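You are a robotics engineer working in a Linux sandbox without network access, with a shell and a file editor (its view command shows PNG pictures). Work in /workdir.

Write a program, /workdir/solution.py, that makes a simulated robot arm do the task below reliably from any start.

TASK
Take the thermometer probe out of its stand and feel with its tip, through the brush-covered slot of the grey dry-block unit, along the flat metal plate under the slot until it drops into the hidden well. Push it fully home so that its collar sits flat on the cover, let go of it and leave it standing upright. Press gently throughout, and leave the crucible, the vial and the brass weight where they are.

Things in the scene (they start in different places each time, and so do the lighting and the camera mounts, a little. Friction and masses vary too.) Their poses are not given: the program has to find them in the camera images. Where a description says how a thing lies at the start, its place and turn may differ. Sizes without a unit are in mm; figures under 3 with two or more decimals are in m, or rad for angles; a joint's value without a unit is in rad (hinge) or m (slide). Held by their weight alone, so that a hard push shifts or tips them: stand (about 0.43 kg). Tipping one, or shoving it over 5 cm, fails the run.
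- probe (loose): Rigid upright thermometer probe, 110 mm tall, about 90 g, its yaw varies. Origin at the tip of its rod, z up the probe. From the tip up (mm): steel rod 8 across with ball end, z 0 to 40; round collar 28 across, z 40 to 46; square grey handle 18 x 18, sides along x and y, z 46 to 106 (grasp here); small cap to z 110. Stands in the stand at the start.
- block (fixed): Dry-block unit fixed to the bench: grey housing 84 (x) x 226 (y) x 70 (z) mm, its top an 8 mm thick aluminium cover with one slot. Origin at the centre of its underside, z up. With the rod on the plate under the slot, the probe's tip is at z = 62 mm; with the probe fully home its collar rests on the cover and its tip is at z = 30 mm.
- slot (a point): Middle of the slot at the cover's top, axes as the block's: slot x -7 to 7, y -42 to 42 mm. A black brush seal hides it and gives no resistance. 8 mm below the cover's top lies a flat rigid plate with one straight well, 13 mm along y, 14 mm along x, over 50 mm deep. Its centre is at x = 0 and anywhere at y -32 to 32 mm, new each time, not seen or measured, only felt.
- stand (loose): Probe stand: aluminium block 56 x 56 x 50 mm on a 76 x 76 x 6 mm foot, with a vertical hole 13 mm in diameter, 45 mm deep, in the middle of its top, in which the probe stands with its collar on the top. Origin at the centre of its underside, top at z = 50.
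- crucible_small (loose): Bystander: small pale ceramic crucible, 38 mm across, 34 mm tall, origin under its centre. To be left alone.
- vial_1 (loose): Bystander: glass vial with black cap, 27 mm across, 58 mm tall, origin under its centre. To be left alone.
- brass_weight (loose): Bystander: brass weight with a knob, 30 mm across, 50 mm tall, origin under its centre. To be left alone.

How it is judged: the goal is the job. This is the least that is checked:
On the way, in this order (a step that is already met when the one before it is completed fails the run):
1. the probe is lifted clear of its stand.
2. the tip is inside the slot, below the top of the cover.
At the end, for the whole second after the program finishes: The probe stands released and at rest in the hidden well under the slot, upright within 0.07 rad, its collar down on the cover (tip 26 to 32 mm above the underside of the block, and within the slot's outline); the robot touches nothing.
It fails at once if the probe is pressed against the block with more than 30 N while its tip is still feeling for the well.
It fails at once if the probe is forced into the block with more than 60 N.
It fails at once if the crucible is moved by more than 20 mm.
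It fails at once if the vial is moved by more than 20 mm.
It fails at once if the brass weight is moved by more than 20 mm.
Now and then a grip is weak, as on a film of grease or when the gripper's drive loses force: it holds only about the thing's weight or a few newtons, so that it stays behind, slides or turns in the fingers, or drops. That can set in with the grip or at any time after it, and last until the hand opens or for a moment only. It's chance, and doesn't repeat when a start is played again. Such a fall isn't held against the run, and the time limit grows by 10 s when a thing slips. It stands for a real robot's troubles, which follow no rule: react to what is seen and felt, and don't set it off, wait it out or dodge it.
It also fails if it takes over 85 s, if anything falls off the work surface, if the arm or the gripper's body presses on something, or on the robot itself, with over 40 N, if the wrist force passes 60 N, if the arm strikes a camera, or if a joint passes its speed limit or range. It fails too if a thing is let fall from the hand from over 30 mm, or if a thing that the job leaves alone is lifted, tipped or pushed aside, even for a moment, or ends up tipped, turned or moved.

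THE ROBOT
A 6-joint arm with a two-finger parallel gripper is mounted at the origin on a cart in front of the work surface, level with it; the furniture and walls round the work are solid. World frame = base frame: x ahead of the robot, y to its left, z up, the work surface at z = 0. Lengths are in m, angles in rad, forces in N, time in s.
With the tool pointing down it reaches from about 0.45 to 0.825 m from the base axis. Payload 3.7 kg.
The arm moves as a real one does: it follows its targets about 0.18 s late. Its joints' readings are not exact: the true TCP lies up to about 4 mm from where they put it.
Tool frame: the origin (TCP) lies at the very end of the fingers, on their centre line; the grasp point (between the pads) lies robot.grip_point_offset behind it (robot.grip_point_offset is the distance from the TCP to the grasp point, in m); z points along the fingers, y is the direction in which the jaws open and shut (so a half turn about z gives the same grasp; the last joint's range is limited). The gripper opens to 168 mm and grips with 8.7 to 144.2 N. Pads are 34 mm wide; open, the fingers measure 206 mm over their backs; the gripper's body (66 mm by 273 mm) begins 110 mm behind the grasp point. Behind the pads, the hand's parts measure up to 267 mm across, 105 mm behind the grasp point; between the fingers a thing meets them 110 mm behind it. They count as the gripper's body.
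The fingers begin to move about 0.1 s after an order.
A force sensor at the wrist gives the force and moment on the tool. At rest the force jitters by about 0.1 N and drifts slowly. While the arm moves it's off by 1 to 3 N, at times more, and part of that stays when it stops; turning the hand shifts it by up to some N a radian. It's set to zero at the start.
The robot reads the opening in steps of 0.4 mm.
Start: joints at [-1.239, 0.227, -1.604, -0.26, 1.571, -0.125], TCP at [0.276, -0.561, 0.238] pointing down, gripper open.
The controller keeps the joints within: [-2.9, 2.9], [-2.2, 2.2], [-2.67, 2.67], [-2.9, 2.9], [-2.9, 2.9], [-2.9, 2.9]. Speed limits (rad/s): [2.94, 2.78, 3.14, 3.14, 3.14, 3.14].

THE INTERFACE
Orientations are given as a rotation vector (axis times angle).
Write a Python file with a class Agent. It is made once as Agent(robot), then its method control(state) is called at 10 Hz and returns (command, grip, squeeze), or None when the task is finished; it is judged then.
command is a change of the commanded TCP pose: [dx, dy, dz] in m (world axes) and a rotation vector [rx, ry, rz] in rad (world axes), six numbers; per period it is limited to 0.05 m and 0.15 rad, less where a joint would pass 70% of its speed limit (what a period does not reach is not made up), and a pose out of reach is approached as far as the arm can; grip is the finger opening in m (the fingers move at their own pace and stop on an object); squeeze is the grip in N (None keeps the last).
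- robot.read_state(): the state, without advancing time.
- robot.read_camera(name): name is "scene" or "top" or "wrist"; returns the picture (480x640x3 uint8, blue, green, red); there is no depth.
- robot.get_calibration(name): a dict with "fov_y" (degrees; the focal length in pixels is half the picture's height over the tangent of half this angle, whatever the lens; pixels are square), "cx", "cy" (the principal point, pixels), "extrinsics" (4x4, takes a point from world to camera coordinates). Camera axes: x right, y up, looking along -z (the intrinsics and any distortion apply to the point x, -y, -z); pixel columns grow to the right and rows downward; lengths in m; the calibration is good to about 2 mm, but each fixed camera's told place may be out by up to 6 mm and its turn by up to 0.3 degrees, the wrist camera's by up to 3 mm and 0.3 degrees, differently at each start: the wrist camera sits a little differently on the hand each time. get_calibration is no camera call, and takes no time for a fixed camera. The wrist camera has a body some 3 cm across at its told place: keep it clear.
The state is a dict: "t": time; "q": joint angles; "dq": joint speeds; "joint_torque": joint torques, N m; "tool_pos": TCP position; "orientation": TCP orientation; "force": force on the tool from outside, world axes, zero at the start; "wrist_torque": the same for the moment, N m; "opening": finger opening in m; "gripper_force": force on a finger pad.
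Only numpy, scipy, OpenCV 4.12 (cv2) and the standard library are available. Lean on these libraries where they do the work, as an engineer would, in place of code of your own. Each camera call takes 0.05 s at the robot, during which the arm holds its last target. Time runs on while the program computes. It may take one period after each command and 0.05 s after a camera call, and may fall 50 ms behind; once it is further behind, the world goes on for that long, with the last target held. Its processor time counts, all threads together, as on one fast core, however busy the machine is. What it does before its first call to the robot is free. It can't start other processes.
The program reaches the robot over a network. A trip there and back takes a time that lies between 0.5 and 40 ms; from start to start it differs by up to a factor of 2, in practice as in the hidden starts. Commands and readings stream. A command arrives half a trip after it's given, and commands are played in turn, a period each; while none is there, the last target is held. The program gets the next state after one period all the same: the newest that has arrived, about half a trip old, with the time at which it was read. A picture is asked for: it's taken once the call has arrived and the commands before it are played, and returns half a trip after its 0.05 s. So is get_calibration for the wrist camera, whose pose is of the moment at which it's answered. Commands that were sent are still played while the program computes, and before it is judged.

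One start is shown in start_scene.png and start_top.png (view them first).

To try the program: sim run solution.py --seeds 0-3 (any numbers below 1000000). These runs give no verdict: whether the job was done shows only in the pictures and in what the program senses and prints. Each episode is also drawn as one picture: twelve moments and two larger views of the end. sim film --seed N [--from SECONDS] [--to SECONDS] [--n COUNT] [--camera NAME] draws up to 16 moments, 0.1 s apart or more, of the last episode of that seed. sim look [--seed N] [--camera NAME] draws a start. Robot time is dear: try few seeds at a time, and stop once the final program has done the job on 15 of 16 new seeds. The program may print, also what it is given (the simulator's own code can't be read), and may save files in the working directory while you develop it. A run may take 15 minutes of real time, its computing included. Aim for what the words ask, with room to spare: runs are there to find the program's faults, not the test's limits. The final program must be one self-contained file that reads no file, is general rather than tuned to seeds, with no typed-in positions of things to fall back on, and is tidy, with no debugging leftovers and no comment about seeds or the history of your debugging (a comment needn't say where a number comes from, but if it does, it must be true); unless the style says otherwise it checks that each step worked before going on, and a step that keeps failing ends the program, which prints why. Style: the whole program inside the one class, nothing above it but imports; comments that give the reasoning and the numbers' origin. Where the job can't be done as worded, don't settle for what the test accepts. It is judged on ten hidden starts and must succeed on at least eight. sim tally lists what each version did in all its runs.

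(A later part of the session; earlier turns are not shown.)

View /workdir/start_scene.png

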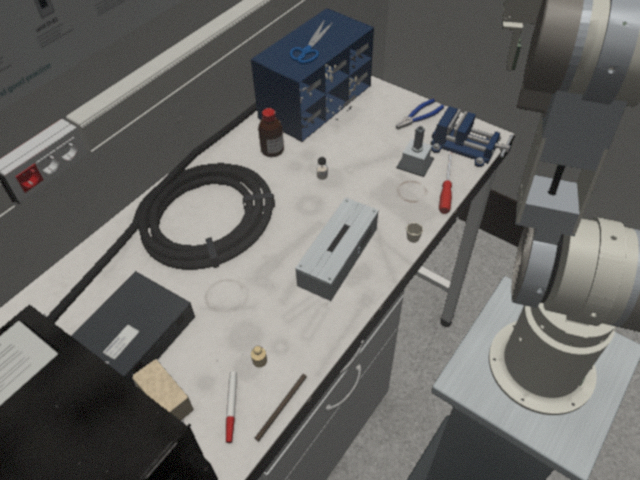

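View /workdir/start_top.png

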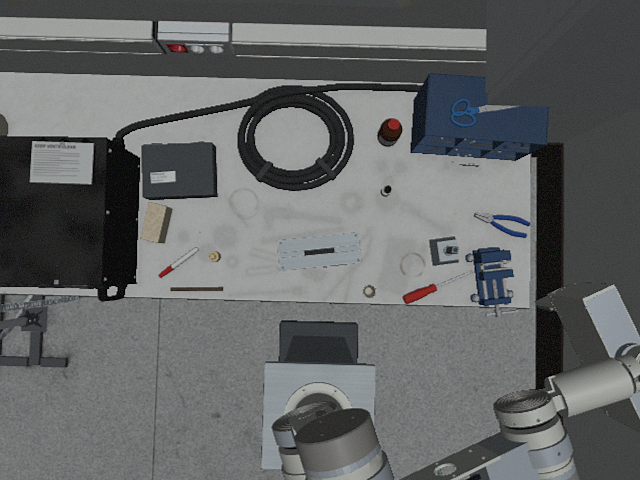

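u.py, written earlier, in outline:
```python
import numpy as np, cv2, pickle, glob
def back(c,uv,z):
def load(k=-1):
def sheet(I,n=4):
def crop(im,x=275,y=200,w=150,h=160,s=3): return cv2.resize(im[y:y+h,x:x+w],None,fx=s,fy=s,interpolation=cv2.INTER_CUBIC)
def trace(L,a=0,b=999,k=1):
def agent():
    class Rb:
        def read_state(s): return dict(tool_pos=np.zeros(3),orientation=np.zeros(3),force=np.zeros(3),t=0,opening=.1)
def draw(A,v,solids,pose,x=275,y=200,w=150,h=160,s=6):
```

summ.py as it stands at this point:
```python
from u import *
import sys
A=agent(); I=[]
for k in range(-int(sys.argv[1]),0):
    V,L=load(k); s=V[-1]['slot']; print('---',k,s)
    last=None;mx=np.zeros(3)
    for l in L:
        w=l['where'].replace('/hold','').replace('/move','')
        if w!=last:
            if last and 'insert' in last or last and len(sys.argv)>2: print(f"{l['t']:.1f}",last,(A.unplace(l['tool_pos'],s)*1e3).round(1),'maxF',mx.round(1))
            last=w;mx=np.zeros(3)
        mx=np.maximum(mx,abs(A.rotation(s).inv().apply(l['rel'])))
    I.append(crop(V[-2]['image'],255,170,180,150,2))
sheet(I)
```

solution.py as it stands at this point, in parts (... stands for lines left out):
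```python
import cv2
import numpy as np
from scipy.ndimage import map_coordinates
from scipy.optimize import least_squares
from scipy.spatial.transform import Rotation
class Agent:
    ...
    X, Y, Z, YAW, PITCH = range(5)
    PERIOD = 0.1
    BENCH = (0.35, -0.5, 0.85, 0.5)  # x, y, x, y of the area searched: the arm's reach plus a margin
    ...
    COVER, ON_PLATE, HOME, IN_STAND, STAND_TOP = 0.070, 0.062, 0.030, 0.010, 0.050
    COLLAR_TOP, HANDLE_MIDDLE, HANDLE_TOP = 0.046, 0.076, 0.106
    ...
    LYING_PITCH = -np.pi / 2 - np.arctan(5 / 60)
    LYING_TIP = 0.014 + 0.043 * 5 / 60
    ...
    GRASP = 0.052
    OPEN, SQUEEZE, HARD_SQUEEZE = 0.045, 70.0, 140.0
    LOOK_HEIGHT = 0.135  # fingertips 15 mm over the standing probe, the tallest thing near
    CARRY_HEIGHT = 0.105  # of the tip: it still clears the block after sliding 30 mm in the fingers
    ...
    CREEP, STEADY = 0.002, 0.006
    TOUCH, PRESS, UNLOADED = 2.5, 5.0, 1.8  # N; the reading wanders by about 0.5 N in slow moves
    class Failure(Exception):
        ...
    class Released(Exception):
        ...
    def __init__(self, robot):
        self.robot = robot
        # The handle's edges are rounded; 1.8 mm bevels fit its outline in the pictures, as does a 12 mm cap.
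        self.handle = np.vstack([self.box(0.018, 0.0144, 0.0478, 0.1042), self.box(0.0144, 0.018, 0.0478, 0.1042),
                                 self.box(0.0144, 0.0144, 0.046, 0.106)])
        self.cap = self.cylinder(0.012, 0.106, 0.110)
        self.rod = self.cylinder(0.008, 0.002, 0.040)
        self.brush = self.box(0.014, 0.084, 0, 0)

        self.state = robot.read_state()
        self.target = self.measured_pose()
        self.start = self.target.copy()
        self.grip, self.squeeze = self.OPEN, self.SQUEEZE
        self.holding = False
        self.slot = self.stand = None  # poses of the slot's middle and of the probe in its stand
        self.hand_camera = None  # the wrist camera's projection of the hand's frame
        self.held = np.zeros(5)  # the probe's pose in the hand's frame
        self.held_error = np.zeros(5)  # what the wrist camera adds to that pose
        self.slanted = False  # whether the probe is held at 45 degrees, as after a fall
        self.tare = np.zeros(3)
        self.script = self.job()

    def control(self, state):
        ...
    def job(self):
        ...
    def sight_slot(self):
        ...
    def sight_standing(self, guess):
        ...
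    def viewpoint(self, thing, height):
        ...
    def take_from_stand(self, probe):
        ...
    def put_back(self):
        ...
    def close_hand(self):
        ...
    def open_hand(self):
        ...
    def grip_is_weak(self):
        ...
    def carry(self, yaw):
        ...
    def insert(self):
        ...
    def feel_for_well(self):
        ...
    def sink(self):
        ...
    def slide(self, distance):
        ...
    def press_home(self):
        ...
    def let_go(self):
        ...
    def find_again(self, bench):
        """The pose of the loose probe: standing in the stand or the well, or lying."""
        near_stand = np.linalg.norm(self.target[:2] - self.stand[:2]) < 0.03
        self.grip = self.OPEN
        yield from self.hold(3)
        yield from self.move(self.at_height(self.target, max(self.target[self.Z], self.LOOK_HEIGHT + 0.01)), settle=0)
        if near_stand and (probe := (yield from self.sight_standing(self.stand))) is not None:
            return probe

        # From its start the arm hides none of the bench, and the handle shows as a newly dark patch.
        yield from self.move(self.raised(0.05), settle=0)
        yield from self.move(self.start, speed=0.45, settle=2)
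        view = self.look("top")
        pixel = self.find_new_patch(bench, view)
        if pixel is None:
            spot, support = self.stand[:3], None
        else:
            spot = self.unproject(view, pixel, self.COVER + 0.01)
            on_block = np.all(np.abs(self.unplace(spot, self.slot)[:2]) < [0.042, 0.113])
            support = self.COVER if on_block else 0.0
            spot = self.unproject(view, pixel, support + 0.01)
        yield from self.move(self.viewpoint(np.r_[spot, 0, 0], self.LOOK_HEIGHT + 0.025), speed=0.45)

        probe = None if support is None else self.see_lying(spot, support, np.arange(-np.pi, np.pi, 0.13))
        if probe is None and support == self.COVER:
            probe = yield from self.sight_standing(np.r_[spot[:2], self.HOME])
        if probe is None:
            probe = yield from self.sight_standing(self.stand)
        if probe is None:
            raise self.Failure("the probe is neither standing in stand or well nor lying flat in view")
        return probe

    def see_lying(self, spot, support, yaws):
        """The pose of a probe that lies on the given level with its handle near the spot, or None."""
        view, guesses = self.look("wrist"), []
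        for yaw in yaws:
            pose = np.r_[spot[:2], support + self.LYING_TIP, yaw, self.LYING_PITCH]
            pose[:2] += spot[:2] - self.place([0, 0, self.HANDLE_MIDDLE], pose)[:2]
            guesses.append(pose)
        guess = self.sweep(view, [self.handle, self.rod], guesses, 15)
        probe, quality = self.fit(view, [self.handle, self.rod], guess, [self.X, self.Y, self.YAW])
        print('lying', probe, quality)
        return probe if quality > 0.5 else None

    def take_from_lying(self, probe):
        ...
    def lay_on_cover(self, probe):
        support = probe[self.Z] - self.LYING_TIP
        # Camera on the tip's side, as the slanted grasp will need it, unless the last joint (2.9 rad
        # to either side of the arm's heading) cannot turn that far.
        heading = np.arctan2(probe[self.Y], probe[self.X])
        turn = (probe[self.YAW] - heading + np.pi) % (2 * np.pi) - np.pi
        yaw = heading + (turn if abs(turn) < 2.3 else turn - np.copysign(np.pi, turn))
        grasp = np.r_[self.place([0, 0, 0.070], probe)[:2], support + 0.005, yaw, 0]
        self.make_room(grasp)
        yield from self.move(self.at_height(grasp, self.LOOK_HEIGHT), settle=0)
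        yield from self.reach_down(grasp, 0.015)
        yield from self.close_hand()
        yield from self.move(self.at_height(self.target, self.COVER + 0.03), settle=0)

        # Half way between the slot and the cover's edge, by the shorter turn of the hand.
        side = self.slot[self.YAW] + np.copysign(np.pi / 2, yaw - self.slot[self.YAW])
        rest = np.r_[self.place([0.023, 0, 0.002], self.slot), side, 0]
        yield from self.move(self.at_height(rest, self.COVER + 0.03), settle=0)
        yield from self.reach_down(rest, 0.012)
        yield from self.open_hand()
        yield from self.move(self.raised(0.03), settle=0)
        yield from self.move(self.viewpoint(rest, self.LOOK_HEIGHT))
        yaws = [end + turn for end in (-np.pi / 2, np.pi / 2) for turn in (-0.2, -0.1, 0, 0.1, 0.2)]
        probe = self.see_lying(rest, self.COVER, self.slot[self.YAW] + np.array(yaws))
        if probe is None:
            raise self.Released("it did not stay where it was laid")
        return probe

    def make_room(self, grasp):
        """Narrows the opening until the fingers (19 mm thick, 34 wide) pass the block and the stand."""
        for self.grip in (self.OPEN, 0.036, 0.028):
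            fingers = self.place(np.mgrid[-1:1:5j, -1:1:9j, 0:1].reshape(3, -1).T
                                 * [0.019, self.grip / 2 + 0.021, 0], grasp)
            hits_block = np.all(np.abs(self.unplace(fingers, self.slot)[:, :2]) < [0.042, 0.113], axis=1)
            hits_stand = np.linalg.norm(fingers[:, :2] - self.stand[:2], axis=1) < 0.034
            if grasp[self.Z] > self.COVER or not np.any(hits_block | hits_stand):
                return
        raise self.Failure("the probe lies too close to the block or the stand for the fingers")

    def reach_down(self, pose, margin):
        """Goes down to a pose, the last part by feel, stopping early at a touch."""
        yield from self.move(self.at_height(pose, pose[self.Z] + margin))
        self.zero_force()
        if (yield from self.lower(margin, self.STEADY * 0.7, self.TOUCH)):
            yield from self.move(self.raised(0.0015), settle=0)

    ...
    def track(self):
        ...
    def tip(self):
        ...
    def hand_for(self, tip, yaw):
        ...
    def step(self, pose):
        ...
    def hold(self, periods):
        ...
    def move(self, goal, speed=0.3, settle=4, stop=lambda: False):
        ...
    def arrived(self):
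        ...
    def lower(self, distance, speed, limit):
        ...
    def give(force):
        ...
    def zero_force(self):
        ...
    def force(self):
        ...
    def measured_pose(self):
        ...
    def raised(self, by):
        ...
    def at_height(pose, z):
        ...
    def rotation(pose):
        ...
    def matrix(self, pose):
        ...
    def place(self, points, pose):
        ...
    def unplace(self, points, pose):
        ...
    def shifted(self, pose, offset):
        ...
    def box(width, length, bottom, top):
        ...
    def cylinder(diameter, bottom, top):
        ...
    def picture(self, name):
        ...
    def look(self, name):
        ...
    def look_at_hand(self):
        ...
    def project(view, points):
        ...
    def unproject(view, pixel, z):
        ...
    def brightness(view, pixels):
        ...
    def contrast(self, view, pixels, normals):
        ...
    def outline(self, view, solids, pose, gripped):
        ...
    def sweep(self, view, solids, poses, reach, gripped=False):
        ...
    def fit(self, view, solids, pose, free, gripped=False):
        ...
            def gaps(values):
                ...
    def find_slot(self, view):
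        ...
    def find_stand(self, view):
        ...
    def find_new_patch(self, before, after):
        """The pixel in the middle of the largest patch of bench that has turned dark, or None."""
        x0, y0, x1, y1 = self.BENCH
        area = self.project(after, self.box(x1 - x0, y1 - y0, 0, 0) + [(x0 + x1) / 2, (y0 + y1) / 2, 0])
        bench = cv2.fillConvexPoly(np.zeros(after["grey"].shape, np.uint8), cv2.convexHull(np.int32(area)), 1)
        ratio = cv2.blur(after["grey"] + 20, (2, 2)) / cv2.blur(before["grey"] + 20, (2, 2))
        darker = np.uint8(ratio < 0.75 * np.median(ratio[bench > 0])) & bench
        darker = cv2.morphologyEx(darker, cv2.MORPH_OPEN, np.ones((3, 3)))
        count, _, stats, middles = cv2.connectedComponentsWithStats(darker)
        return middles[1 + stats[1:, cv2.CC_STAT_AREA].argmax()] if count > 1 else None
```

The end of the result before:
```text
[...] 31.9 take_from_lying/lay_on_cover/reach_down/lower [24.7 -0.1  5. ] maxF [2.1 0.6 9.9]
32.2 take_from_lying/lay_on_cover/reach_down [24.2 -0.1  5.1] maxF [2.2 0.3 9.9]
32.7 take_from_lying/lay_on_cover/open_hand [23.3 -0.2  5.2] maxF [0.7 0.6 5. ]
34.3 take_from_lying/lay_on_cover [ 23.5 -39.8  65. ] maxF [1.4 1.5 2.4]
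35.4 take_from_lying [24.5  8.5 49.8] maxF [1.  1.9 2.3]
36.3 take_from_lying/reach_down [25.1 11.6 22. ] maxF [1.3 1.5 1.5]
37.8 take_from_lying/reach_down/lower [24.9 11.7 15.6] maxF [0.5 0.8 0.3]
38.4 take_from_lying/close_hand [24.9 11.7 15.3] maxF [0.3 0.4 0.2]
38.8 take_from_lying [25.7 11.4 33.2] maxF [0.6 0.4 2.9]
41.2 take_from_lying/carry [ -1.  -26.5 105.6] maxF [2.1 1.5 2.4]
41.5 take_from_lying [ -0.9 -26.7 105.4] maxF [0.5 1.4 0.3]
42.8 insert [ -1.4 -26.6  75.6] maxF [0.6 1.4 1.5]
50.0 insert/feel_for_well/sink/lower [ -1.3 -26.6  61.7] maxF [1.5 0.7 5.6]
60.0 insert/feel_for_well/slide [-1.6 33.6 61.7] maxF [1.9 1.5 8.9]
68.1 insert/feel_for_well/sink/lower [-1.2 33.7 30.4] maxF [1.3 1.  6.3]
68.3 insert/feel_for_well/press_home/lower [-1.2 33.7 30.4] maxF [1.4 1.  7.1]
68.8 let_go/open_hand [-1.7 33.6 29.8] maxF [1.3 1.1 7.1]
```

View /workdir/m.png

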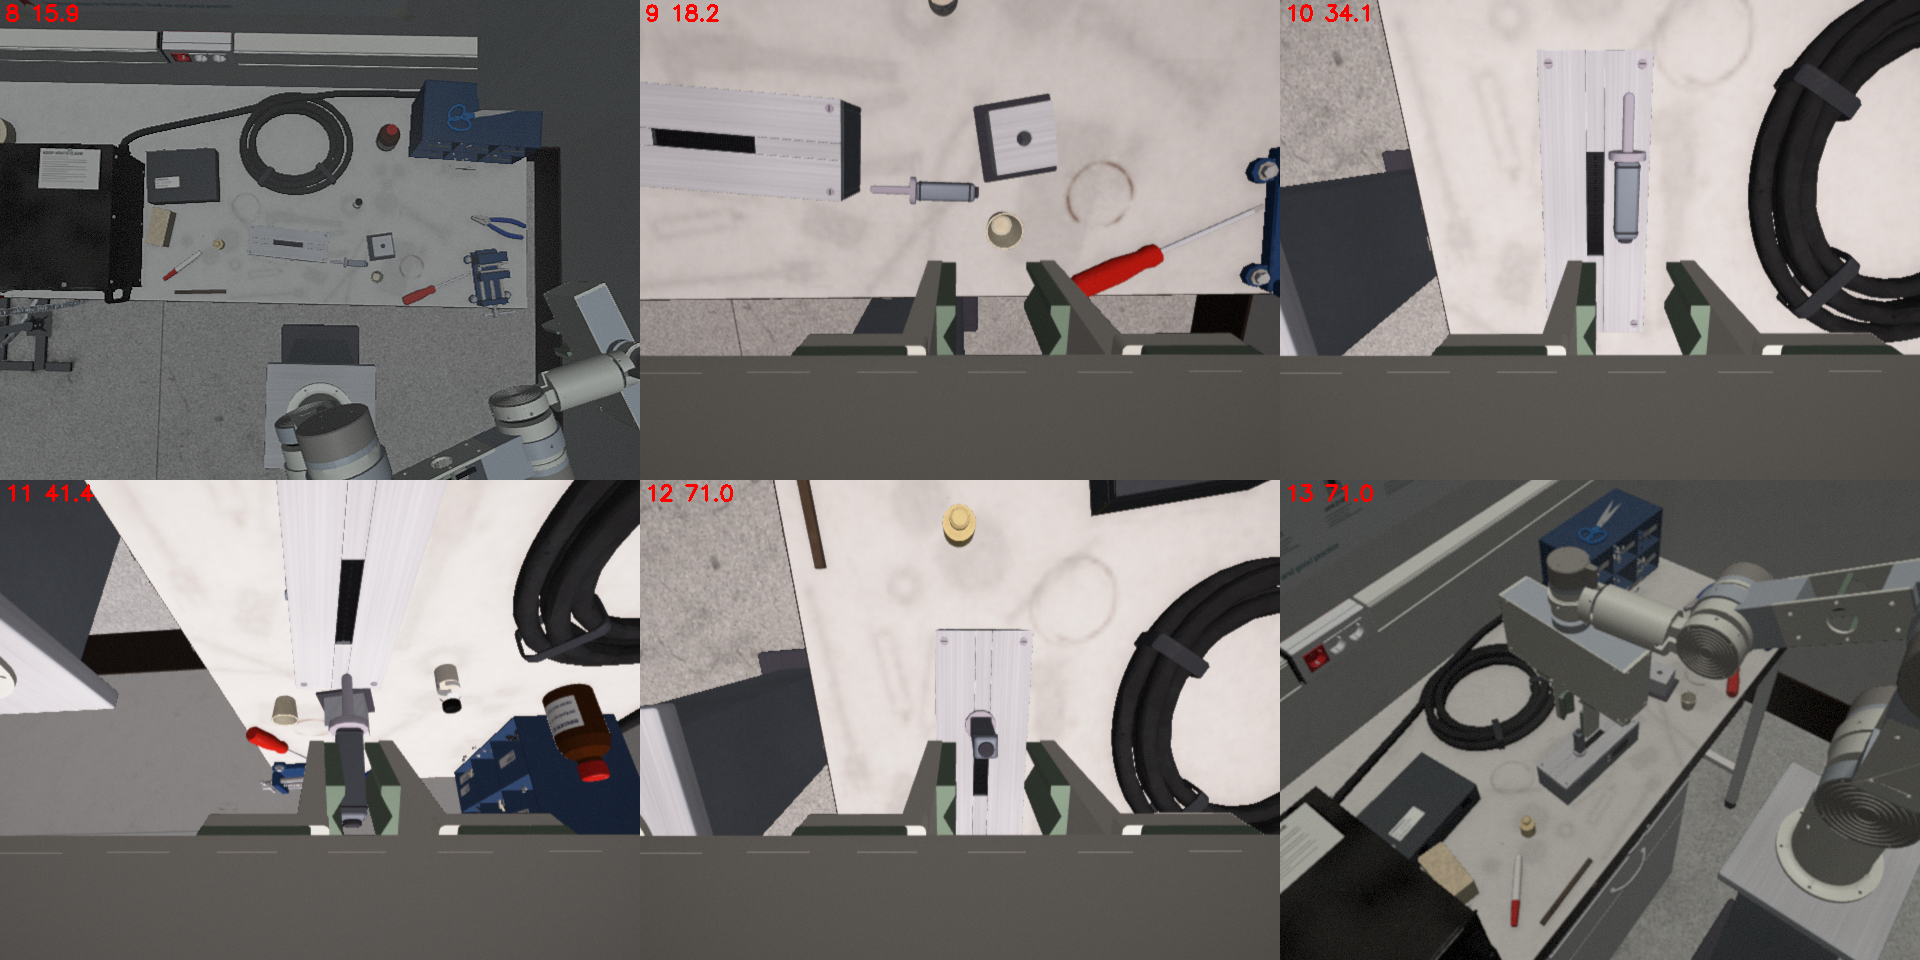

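```bash
cd /workdir; cat > t2.py <<'E'
from u import *
V,L=load(); A=agent()
b,a=V[1],V[8]
ratio = cv2.blur(a["grey"] + 20, (2, 2)) / cv2.blur(b["grey"] + 20, (2, 2))
print(np.median(ratio[200:300,150:500])); print(ratio[256:270,340:370:2].round(2))
for th in (.75,.8,.85,.88):
  d=cv2.morphologyEx(np.uint8(ratio<th*np.median(ratio[200:300,150:500])),cv2.MORPH_OPEN,np.ones((3,3)))[100:310,130:530]
  print(th,cv2.connectedComponentsWithStats(d)[2][1:].tolist())
collar=A.cylinder(.028,.04,.046)
for i,p in ((9,[ 0.4477,-0.033,0.0176,1.5302,-1.6539]),(10,[ 0.527,0.18,0.0876,1.4925,-1.6539])):
  p=np.array(p);v=V[i]
  q=p+[0,0,0,np.pi,0]; q[:3]+=A.place([0,0,.076],p)-A.place([0,0,.076],q)
  for n,S in dict(h=[A.handle],hr=[A.handle,A.rod],hcr=[A.handle,A.cap,A.rod],all=[A.handle,A.cap,A.rod,collar]).items():
    o=[]
    for g in (p,q):
      g=A.sweep(v,S,[g],15); pts,nr=A.outline(v,S,g,False)
      o+=[np.clip(A.contrast(v,A.project(v,A.place(pts,g)),nr),-.3,.3).mean().round(3),A.fit(v,S,g,[0,1,3])[1].round(2)]
    print(i,n,np.array(o))
sheet([draw(A,V[9],[A.handle,A.cap,A.rod,collar],[ 0.4477,-0.033,0.0176,1.5302,-1.6539],210,110,160,160,5),draw(A,V[10],[A.handle,A.cap,A.rod,collar],p,260,85,160,160,5),crop(a['image'],310,210,100,100,8)],3)
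E
python3 t2.py
```

View /workdir/m.png

```text
1.0
[[1.01 1.   1.02 1.   1.02 0.99 1.   1.   0.99 1.   1.   1.   1.   0.98 1.39]
 [0.99 1.   1.01 0.95 1.   0.99 1.   1.   0.99 1.   1.   1.01 1.   0.98 1.47]
 [1.   1.   0.96 0.82 1.01 1.02 1.03 1.   1.   1.   1.01 1.01 1.01 0.98 1.45]
 [1.   1.   0.89 0.81 0.93 0.95 0.98 1.02 1.03 1.02 1.01 1.02 1.02 1.   1.4 ]
 [0.92 1.01 0.83 0.85 0.77 0.82 0.85 0.91 0.91 0.89 0.91 0.94 0.93 0.95 1.23]
 [0.85 0.98 0.83 0.84 0.69 0.79 0.81 0.8  0.79 0.77 0.8  0.83 0.8  0.82 1.06]
 [0.88 0.9  0.84 0.83 0.68 0.81 0.83 0.83 0.8  0.81 0.82 0.84 0.76 0.7  0.92]
 [0.83 0.82 0.78 0.84 0.69 0.81 0.85 0.83 0.81 0.84 0.84 0.84 0.78 0.65 0.79]
 [0.87 0.88 0.74 0.84 0.7  0.83 0.84 0.82 0.82 0.83 0.85 0.82 0.77 0.68 0.73]
 [0.99 1.01 0.74 0.82 0.62 0.76 0.79 0.79 0.78 0.81 0.85 0.81 0.75 0.69 0.72]
 [1.01 1.03 0.75 0.8  0.75 0.81 0.78 0.76 0.73 0.75 0.76 0.74 0.68 0.65 0.82]
 [1.   1.01 0.83 0.82 1.01 0.99 0.9  0.87 0.84 0.85 0.81 0.82 0.78 0.8  0.97]
 [1.   1.   0.95 0.92 1.02 1.01 1.   1.   0.98 1.01 0.98 1.   0.99 0.99 1.01]
 [0.99 1.   1.   1.01 1.   0.99 1.01 1.01 1.   1.02 1.   1.01 1.02 1.   1.01]]
0.75 [[235, 163, 3, 4, 12]]
0.8 [[217, 161, 3, 6, 18], [234, 162, 5, 5, 23]]
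0.85 [[214, 160, 9, 8, 62], [224, 161, 15, 7, 91]]
0.88 [[242, 151, 3, 4, 12], [204, 161, 4, 3, 12], [214, 160, 25, 8, 174]]
9 h [0.255 0.89  0.241 0.92 ]
9 hr [0.19 0.84 0.15 0.57]
9 hcr [0.186 0.89  0.141 0.56 ]
9 all [0.16  0.82  0.104 0.43 ]
10 h [0.249 0.83  0.244 0.84 ]
10 hr [0.192 0.83  0.158 0.54 ]
10 hcr [0.181 0.79  0.13  0.49 ]
10 all [0.157 0.69  0.122 0.43 ]
```

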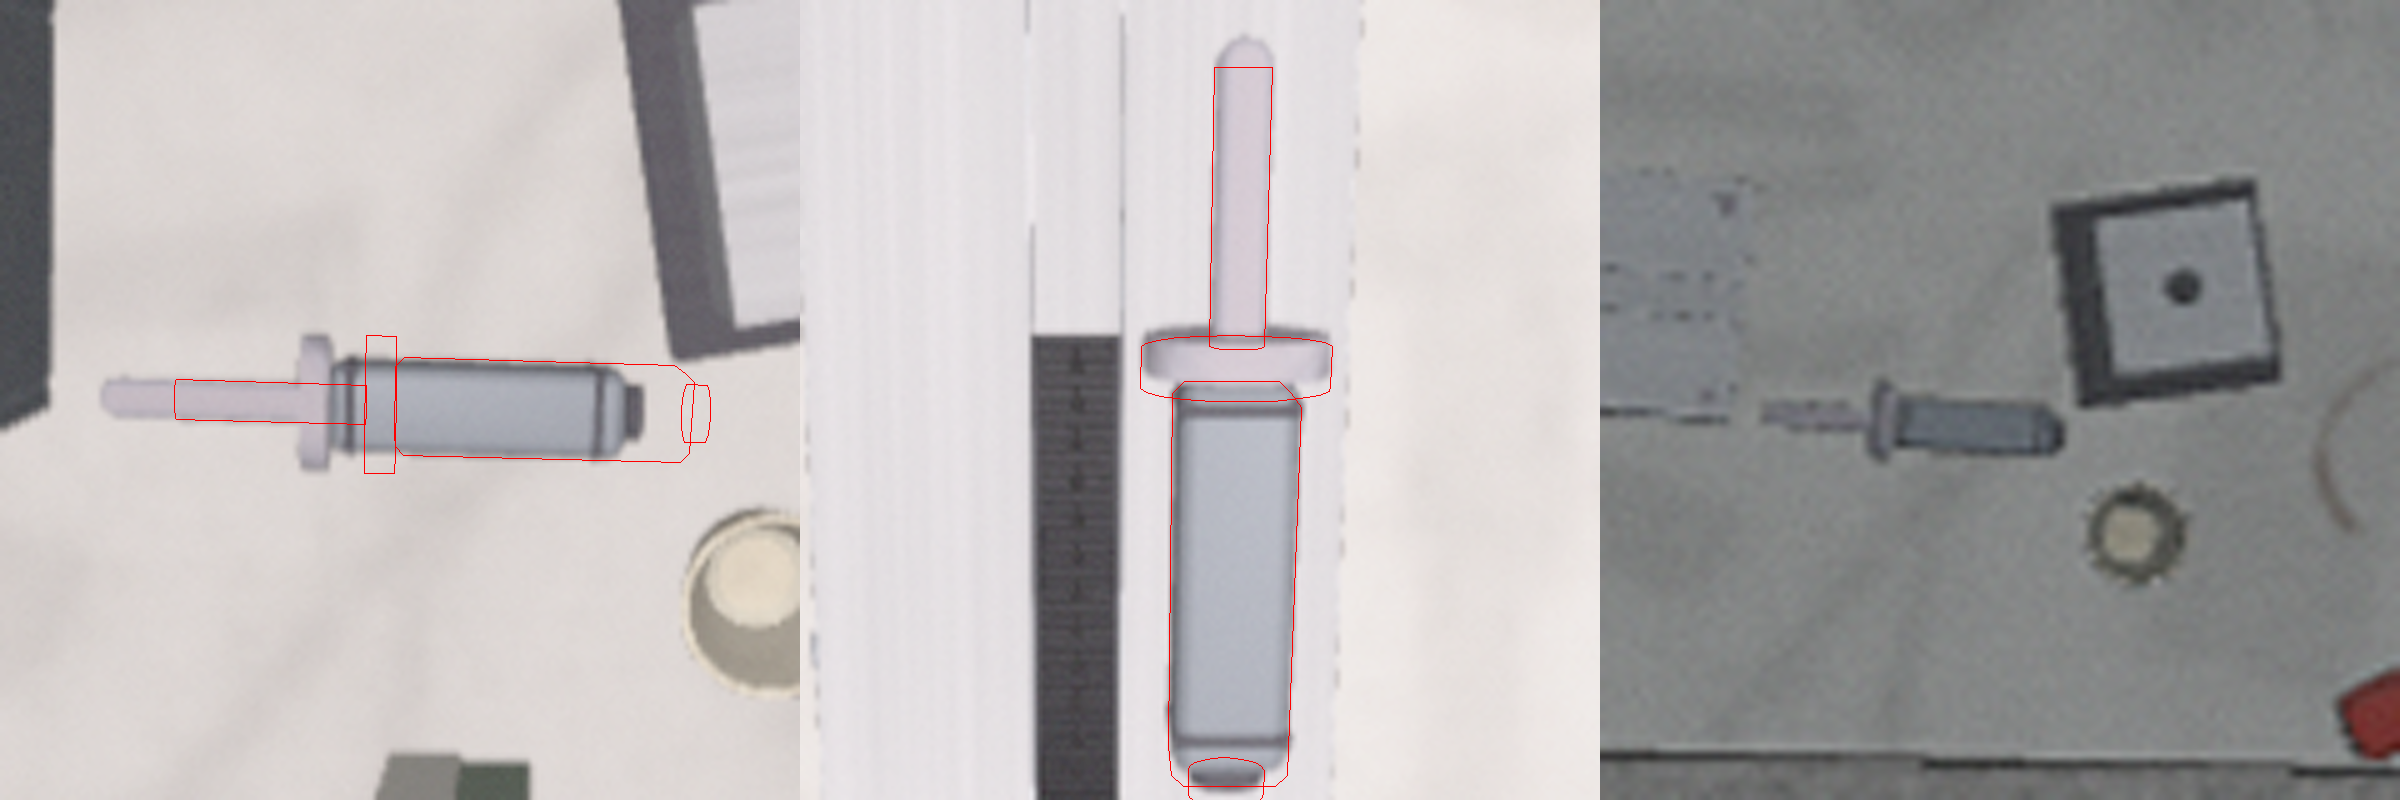

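```bash
cd /workdir; cat > e.py <<'E'
s=open('solution.py').read()
def rep(a,b):
    global s
    assert s.count(a)==1,(s.count(a),a); s=s.replace(a,b)
rep('''        darker = np.uint8(ratio < 0.75 * np.median(ratio[bench > 0])) & bench
''','''        # A lying handle dims the bench to about 0.8; the noise is about 0.02.
        darker = np.uint8(ratio < 0.9 * np.median(ratio[bench > 0])) & bench
''')
a=s.index('        pixel = self.find_new_patch('); b=s.index('    def see_lying(')
s=s[:a]+'''        pixel, probe = self.find_new_patch(bench, view), None
        if pixel is not None:
            spot = self.unproject(view, pixel, self.COVER + 0.01)
            across, along, _ = np.abs(self.unplace(spot, self.slot))
            support = self.COVER if across < 0.042 and along < 0.113 else 0.0
            spot = self.unproject(view, pixel, support + 0.01)
            yield from self.move(self.viewpoint(np.r_[spot, 0, 0], self.LOOK_HEIGHT + 0.025), speed=0.45)
            if across < 0.020 and along < 0.050:  # over the slot, give or take the top camera's error
                probe = yield from self.sight_standing(np.r_[spot[:2], self.HOME])
            if probe is None:
                probe = self.see_lying(spot, support, np.arange(-np.pi, np.pi, 0.13))
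        if probe is None:
            yield from self.move(self.viewpoint(self.stand, self.LOOK_HEIGHT + 0.025), settle=0)
            probe = yield from self.sight_standing(self.stand)
        if probe is None:
            raise self.Failure("the probe is neither standing in stand or well nor lying flat in view")
        return probe

'''+s[b:]
rep('''        guess = self.sweep(view, [self.handle, self.rod], guesses, 15)
        probe, quality = self.fit(view, [self.handle, self.rod], guess, [self.X, self.Y, self.YAW])
        print('lying', probe, quality)
        return probe if quality > 0.5 else None''','''        solids = [self.handle, self.cap, self.rod]
        probe, quality = self.fit(view, solids, self.sweep(view, solids, guesses, 24), [self.X, self.Y, self.YAW])
        print('lying', probe, quality)
        return probe if quality > 0.55 else None''')
rep("self.cylinder(0.008, 0.002, 0.040)","self.cylinder(0.008, 0.001, 0.040)")
rep('''        self.make_room(grasp)
        yield from self.move(self.at_height(grasp, self.LOOK_HEIGHT), settle=0)
        yield from self.reach_down(grasp, 0.015)
''','''        self.grip = 0.034  # 8 mm to spare on either side of the handle
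        # Where something may be under the fingers, feel the way from above the vial's 58 mm.
        margin = 0.015 if self.fingers_have_room(grasp) else 0.058
        yield from self.move(self.at_height(grasp, self.LOOK_HEIGHT), settle=0)
        yield from self.reach_down(grasp, margin)
        if self.target[self.Z] > grasp[self.Z] + 0.010:
            yield from self.move(self.at_height(grasp, self.LOOK_HEIGHT))
            raise self.Failure("something beside the fallen probe is in the fingers' way")
''')
a=s.index('    def make_room('); b=s.index('    def reach_down(')
s=s[:a]+'''    def fingers_have_room(self, grasp):
        """Whether the wrist camera sees bare bench where the fingers (34 mm wide, 19 thick) will land."""
        if grasp[self.Z] > self.COVER:
            return True
        inner = self.grip / 2 + 0.002
        prints = self.place([[x, side * y, 0] for x in np.linspace(-0.019, 0.019, 9) for side in (-1, 1)
                             for y in np.linspace(inner, inner + 0.019, 5)], grasp)
        if np.any(np.all(np.abs(self.unplace(prints, self.slot)[:, :2]) < [0.042, 0.113], axis=1)):
            raise self.Failure("the probe lies too close to the block for the fingers")
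        view = self.look("wrist")
        greys = self.brightness(view, self.project(view, prints))
        return greys.min() > 0.7 * greys.max()

'''+s[b:]
rep('''        yield from self.move(self.at_height(pose, pose[self.Z] + margin))
        self.zero_force()
        if (yield from self.lower(margin, self.STEADY * 0.7, self.TOUCH)):''','''        yield from self.move(self.at_height(pose, pose[self.Z] + margin))
        self.zero_force()
        if (yield from self.lower(margin, self.STEADY, self.TOUCH)):''')
open('solution.py','w').write(s)
E
python3 e.py; cat > x.py <<'E'
B2=Agent
class Agent(B2):
    n=0; m=0
    def hook(s,st,where,out):
        if where=='take_from_stand/move' and s.holding or s.n: s.n+=1
        if 0<s.n<=4: return out[0],0.019,out[2]      # stays behind for the first part of the lift
        if 'slide' in where or s.m: s.m+=1
        if s.m>5 and s.holding: return out[0],0.0183,out[2]   # no hold at all while feeling
        return out
E
./mk.sh x.py; sim run dev.py --seeds 4; python3 summ.py 1 all;  python3 -c "
from u import *
V,L=load(); sheet([cv2.putText(crop(v['image'],y=180,h=180,s=2),'%d %.1f'%(i,v['state']['t']),(5,20),0,.7,(0,0,255),2) for i,v in enumerate(V)][4:],6)"
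```

View /workdir/m.png

```text
seed 4: ran (59.05 s, 0.19 s of it while the program computed)
  peaks (forces smoothed over 0.04 s; joint_speed as a share of its limit): {'wrist_N': 12.1, 'joint_speed': 0.36}
  printed:
    stand 0.7888132929801941
      WEAK 9.4 16 take_from_stand/move
      firm/open 10.0 140 take_from_stand/move/hold
    track 10.0 [-0.0028 -0.001  -0.0802  0.     -0.0071] 0.95 140
    At 11.0 s the probe has to be picked up again: the grip was poor, so it went back into the stand.
      WEAK 16.7 28 take_from_stand/move
    track 17.3 [ 0.0018 -0.0008 -0.0541  0.     -0.0338] 0.92 28
      firm/open 18.1 28 take_from_stand/put_back/open_hand/hold
    At 18.4 s the probe has to be picked up again: the grip was poor, so it went back into the stand.
    track 24.8 [-0.0002 -0.0007 -0.0528  0.      0.    ] 0.94 70
    track 25.8 [-0.0003 -0.0008 -0.053   0.      0.    ] 0.96 70
    track 27.5 [-0.0002 -0.0008 -0.0528  0.      0.    ] 0.94 70
    track 28.9 [-0.0002 -0.0007 -0.0527  0.      0.    ] 0.96 70
    track 36.5 [-0.0001 -0.0007 -0.0527  0.      0.    ] 0.96 70
      WEAK 37.4 0 insert/feel_for_well/slide
    track 40.7 [ 0.0089  0.003  -0.0517  0.     -0.014 ] 0.54 3
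    track 55.5 [ 0.0024 -0.0011 -0.0459  0.     -0.0101] 0.94 3
      firm/open 55.9 3 let_go/open_hand/hold
    Done at 57.6 s: the probe stands in the well.
    /workdir/d/r_17992232426.pk
seed 4 drawn, picture: /workdir/pics/film_11_4.png
1 run
--- -1 [ 0.4786  0.1057  0.07   -0.2857  0.    ]
3.8 sight_slot [-44.3   4.5  65.9] maxF [3.  2.7 2.4]
6.7 sight_standing [ -14.1 -293.9   65.7] maxF [2.4 1.9 2.6]
8.7 take_from_stand [  21.6 -275.7   -7.2] maxF [3.4 1.6 2. ]
9.4 take_from_stand/close_hand [  21.4 -275.7   -7.4] maxF [2.1 0.2 1.5]
10.1 take_from_stand [  21.3 -275.6   17.1] maxF [2.3 0.4 1.3]
10.6 take_from_stand/put_back [  21.2 -275.6   17.3] maxF [2.5 0.3 1.3]
11.1 take_from_stand/put_back/open_hand [  21.3 -275.6   17.5] maxF [1.8 0.4 1. ]
12.1 find_again [  22.7 -276.    73.6] maxF [1.9 1.  2.1]
14.0 find_again/sight_standing [ -16.8 -293.9   65.5] maxF [2.4 1.5 1.6]
16.0 take_from_stand [  19.1 -275.7   -7.2] maxF [2.7 1.2 1.7]
16.7 take_from_stand/close_hand [  19.  -275.7   -7.4] maxF [1.6 0.3 1.4]
17.4 take_from_stand [  18.7 -275.6   17. ] maxF [2.8 0.5 2.3]
18.1 take_from_stand/put_back [  18.7 -275.6   -1.5] maxF [3.  0.6 1.7]
18.6 take_from_stand/put_back/open_hand [  18.9 -275.7   -1.3] maxF [2.2 0.2 0.5]
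19.6 find_again [  19.9 -275.9   73.2] maxF [2.5 0.8 1.7]
21.5 find_again/sight_standing [ -14.4 -294.3   65.6] maxF [2.5 0.9 1.3]
23.5 take_from_stand [  20.6 -274.7   -7.2] maxF [2.7 1.2 1.7]
24.2 take_from_stand/close_hand [  20.5 -274.6   -7.4] maxF [1.8 0.2 1.8]
26.0 take_from_stand [  20.  -274.4   86.5] maxF [2.4 1.1 3. ]
27.6 take_from_stand/carry [  0.5 -30.1  88.7] maxF [3.9 2.9 1.7]
29.0 insert [  0.4 -29.4  58.4] maxF [1.7 0.9 1.8]
36.7 insert/feel_for_well/sink/lower [  0.8 -29.2  44. ] maxF [1.4 1.  7.2]
38.0 insert/feel_for_well/slide [  0.3 -21.4  43.8] maxF [ 1.1  1.8 11.5]
40.8 insert/feel_for_well/sink/lower [  1.  -21.1  34.5] maxF [0.8 1.1 8.5]
45.2 insert/feel_for_well/slide [ 0.3  5.3 34.5] maxF [ 1.   2.3 13. ]
55.7 insert/feel_for_well/sink/lower [0.7 5.5 2.9] maxF [1.5 0.9 6.3]
55.9 insert/feel_for_well/press_home/lower [0.7 5.5 2.9] maxF [1.4 0.2 6.7]
56.4 let_go/open_hand [0.1 5.3 2.3] maxF [1.4 0.8 6.8]
```

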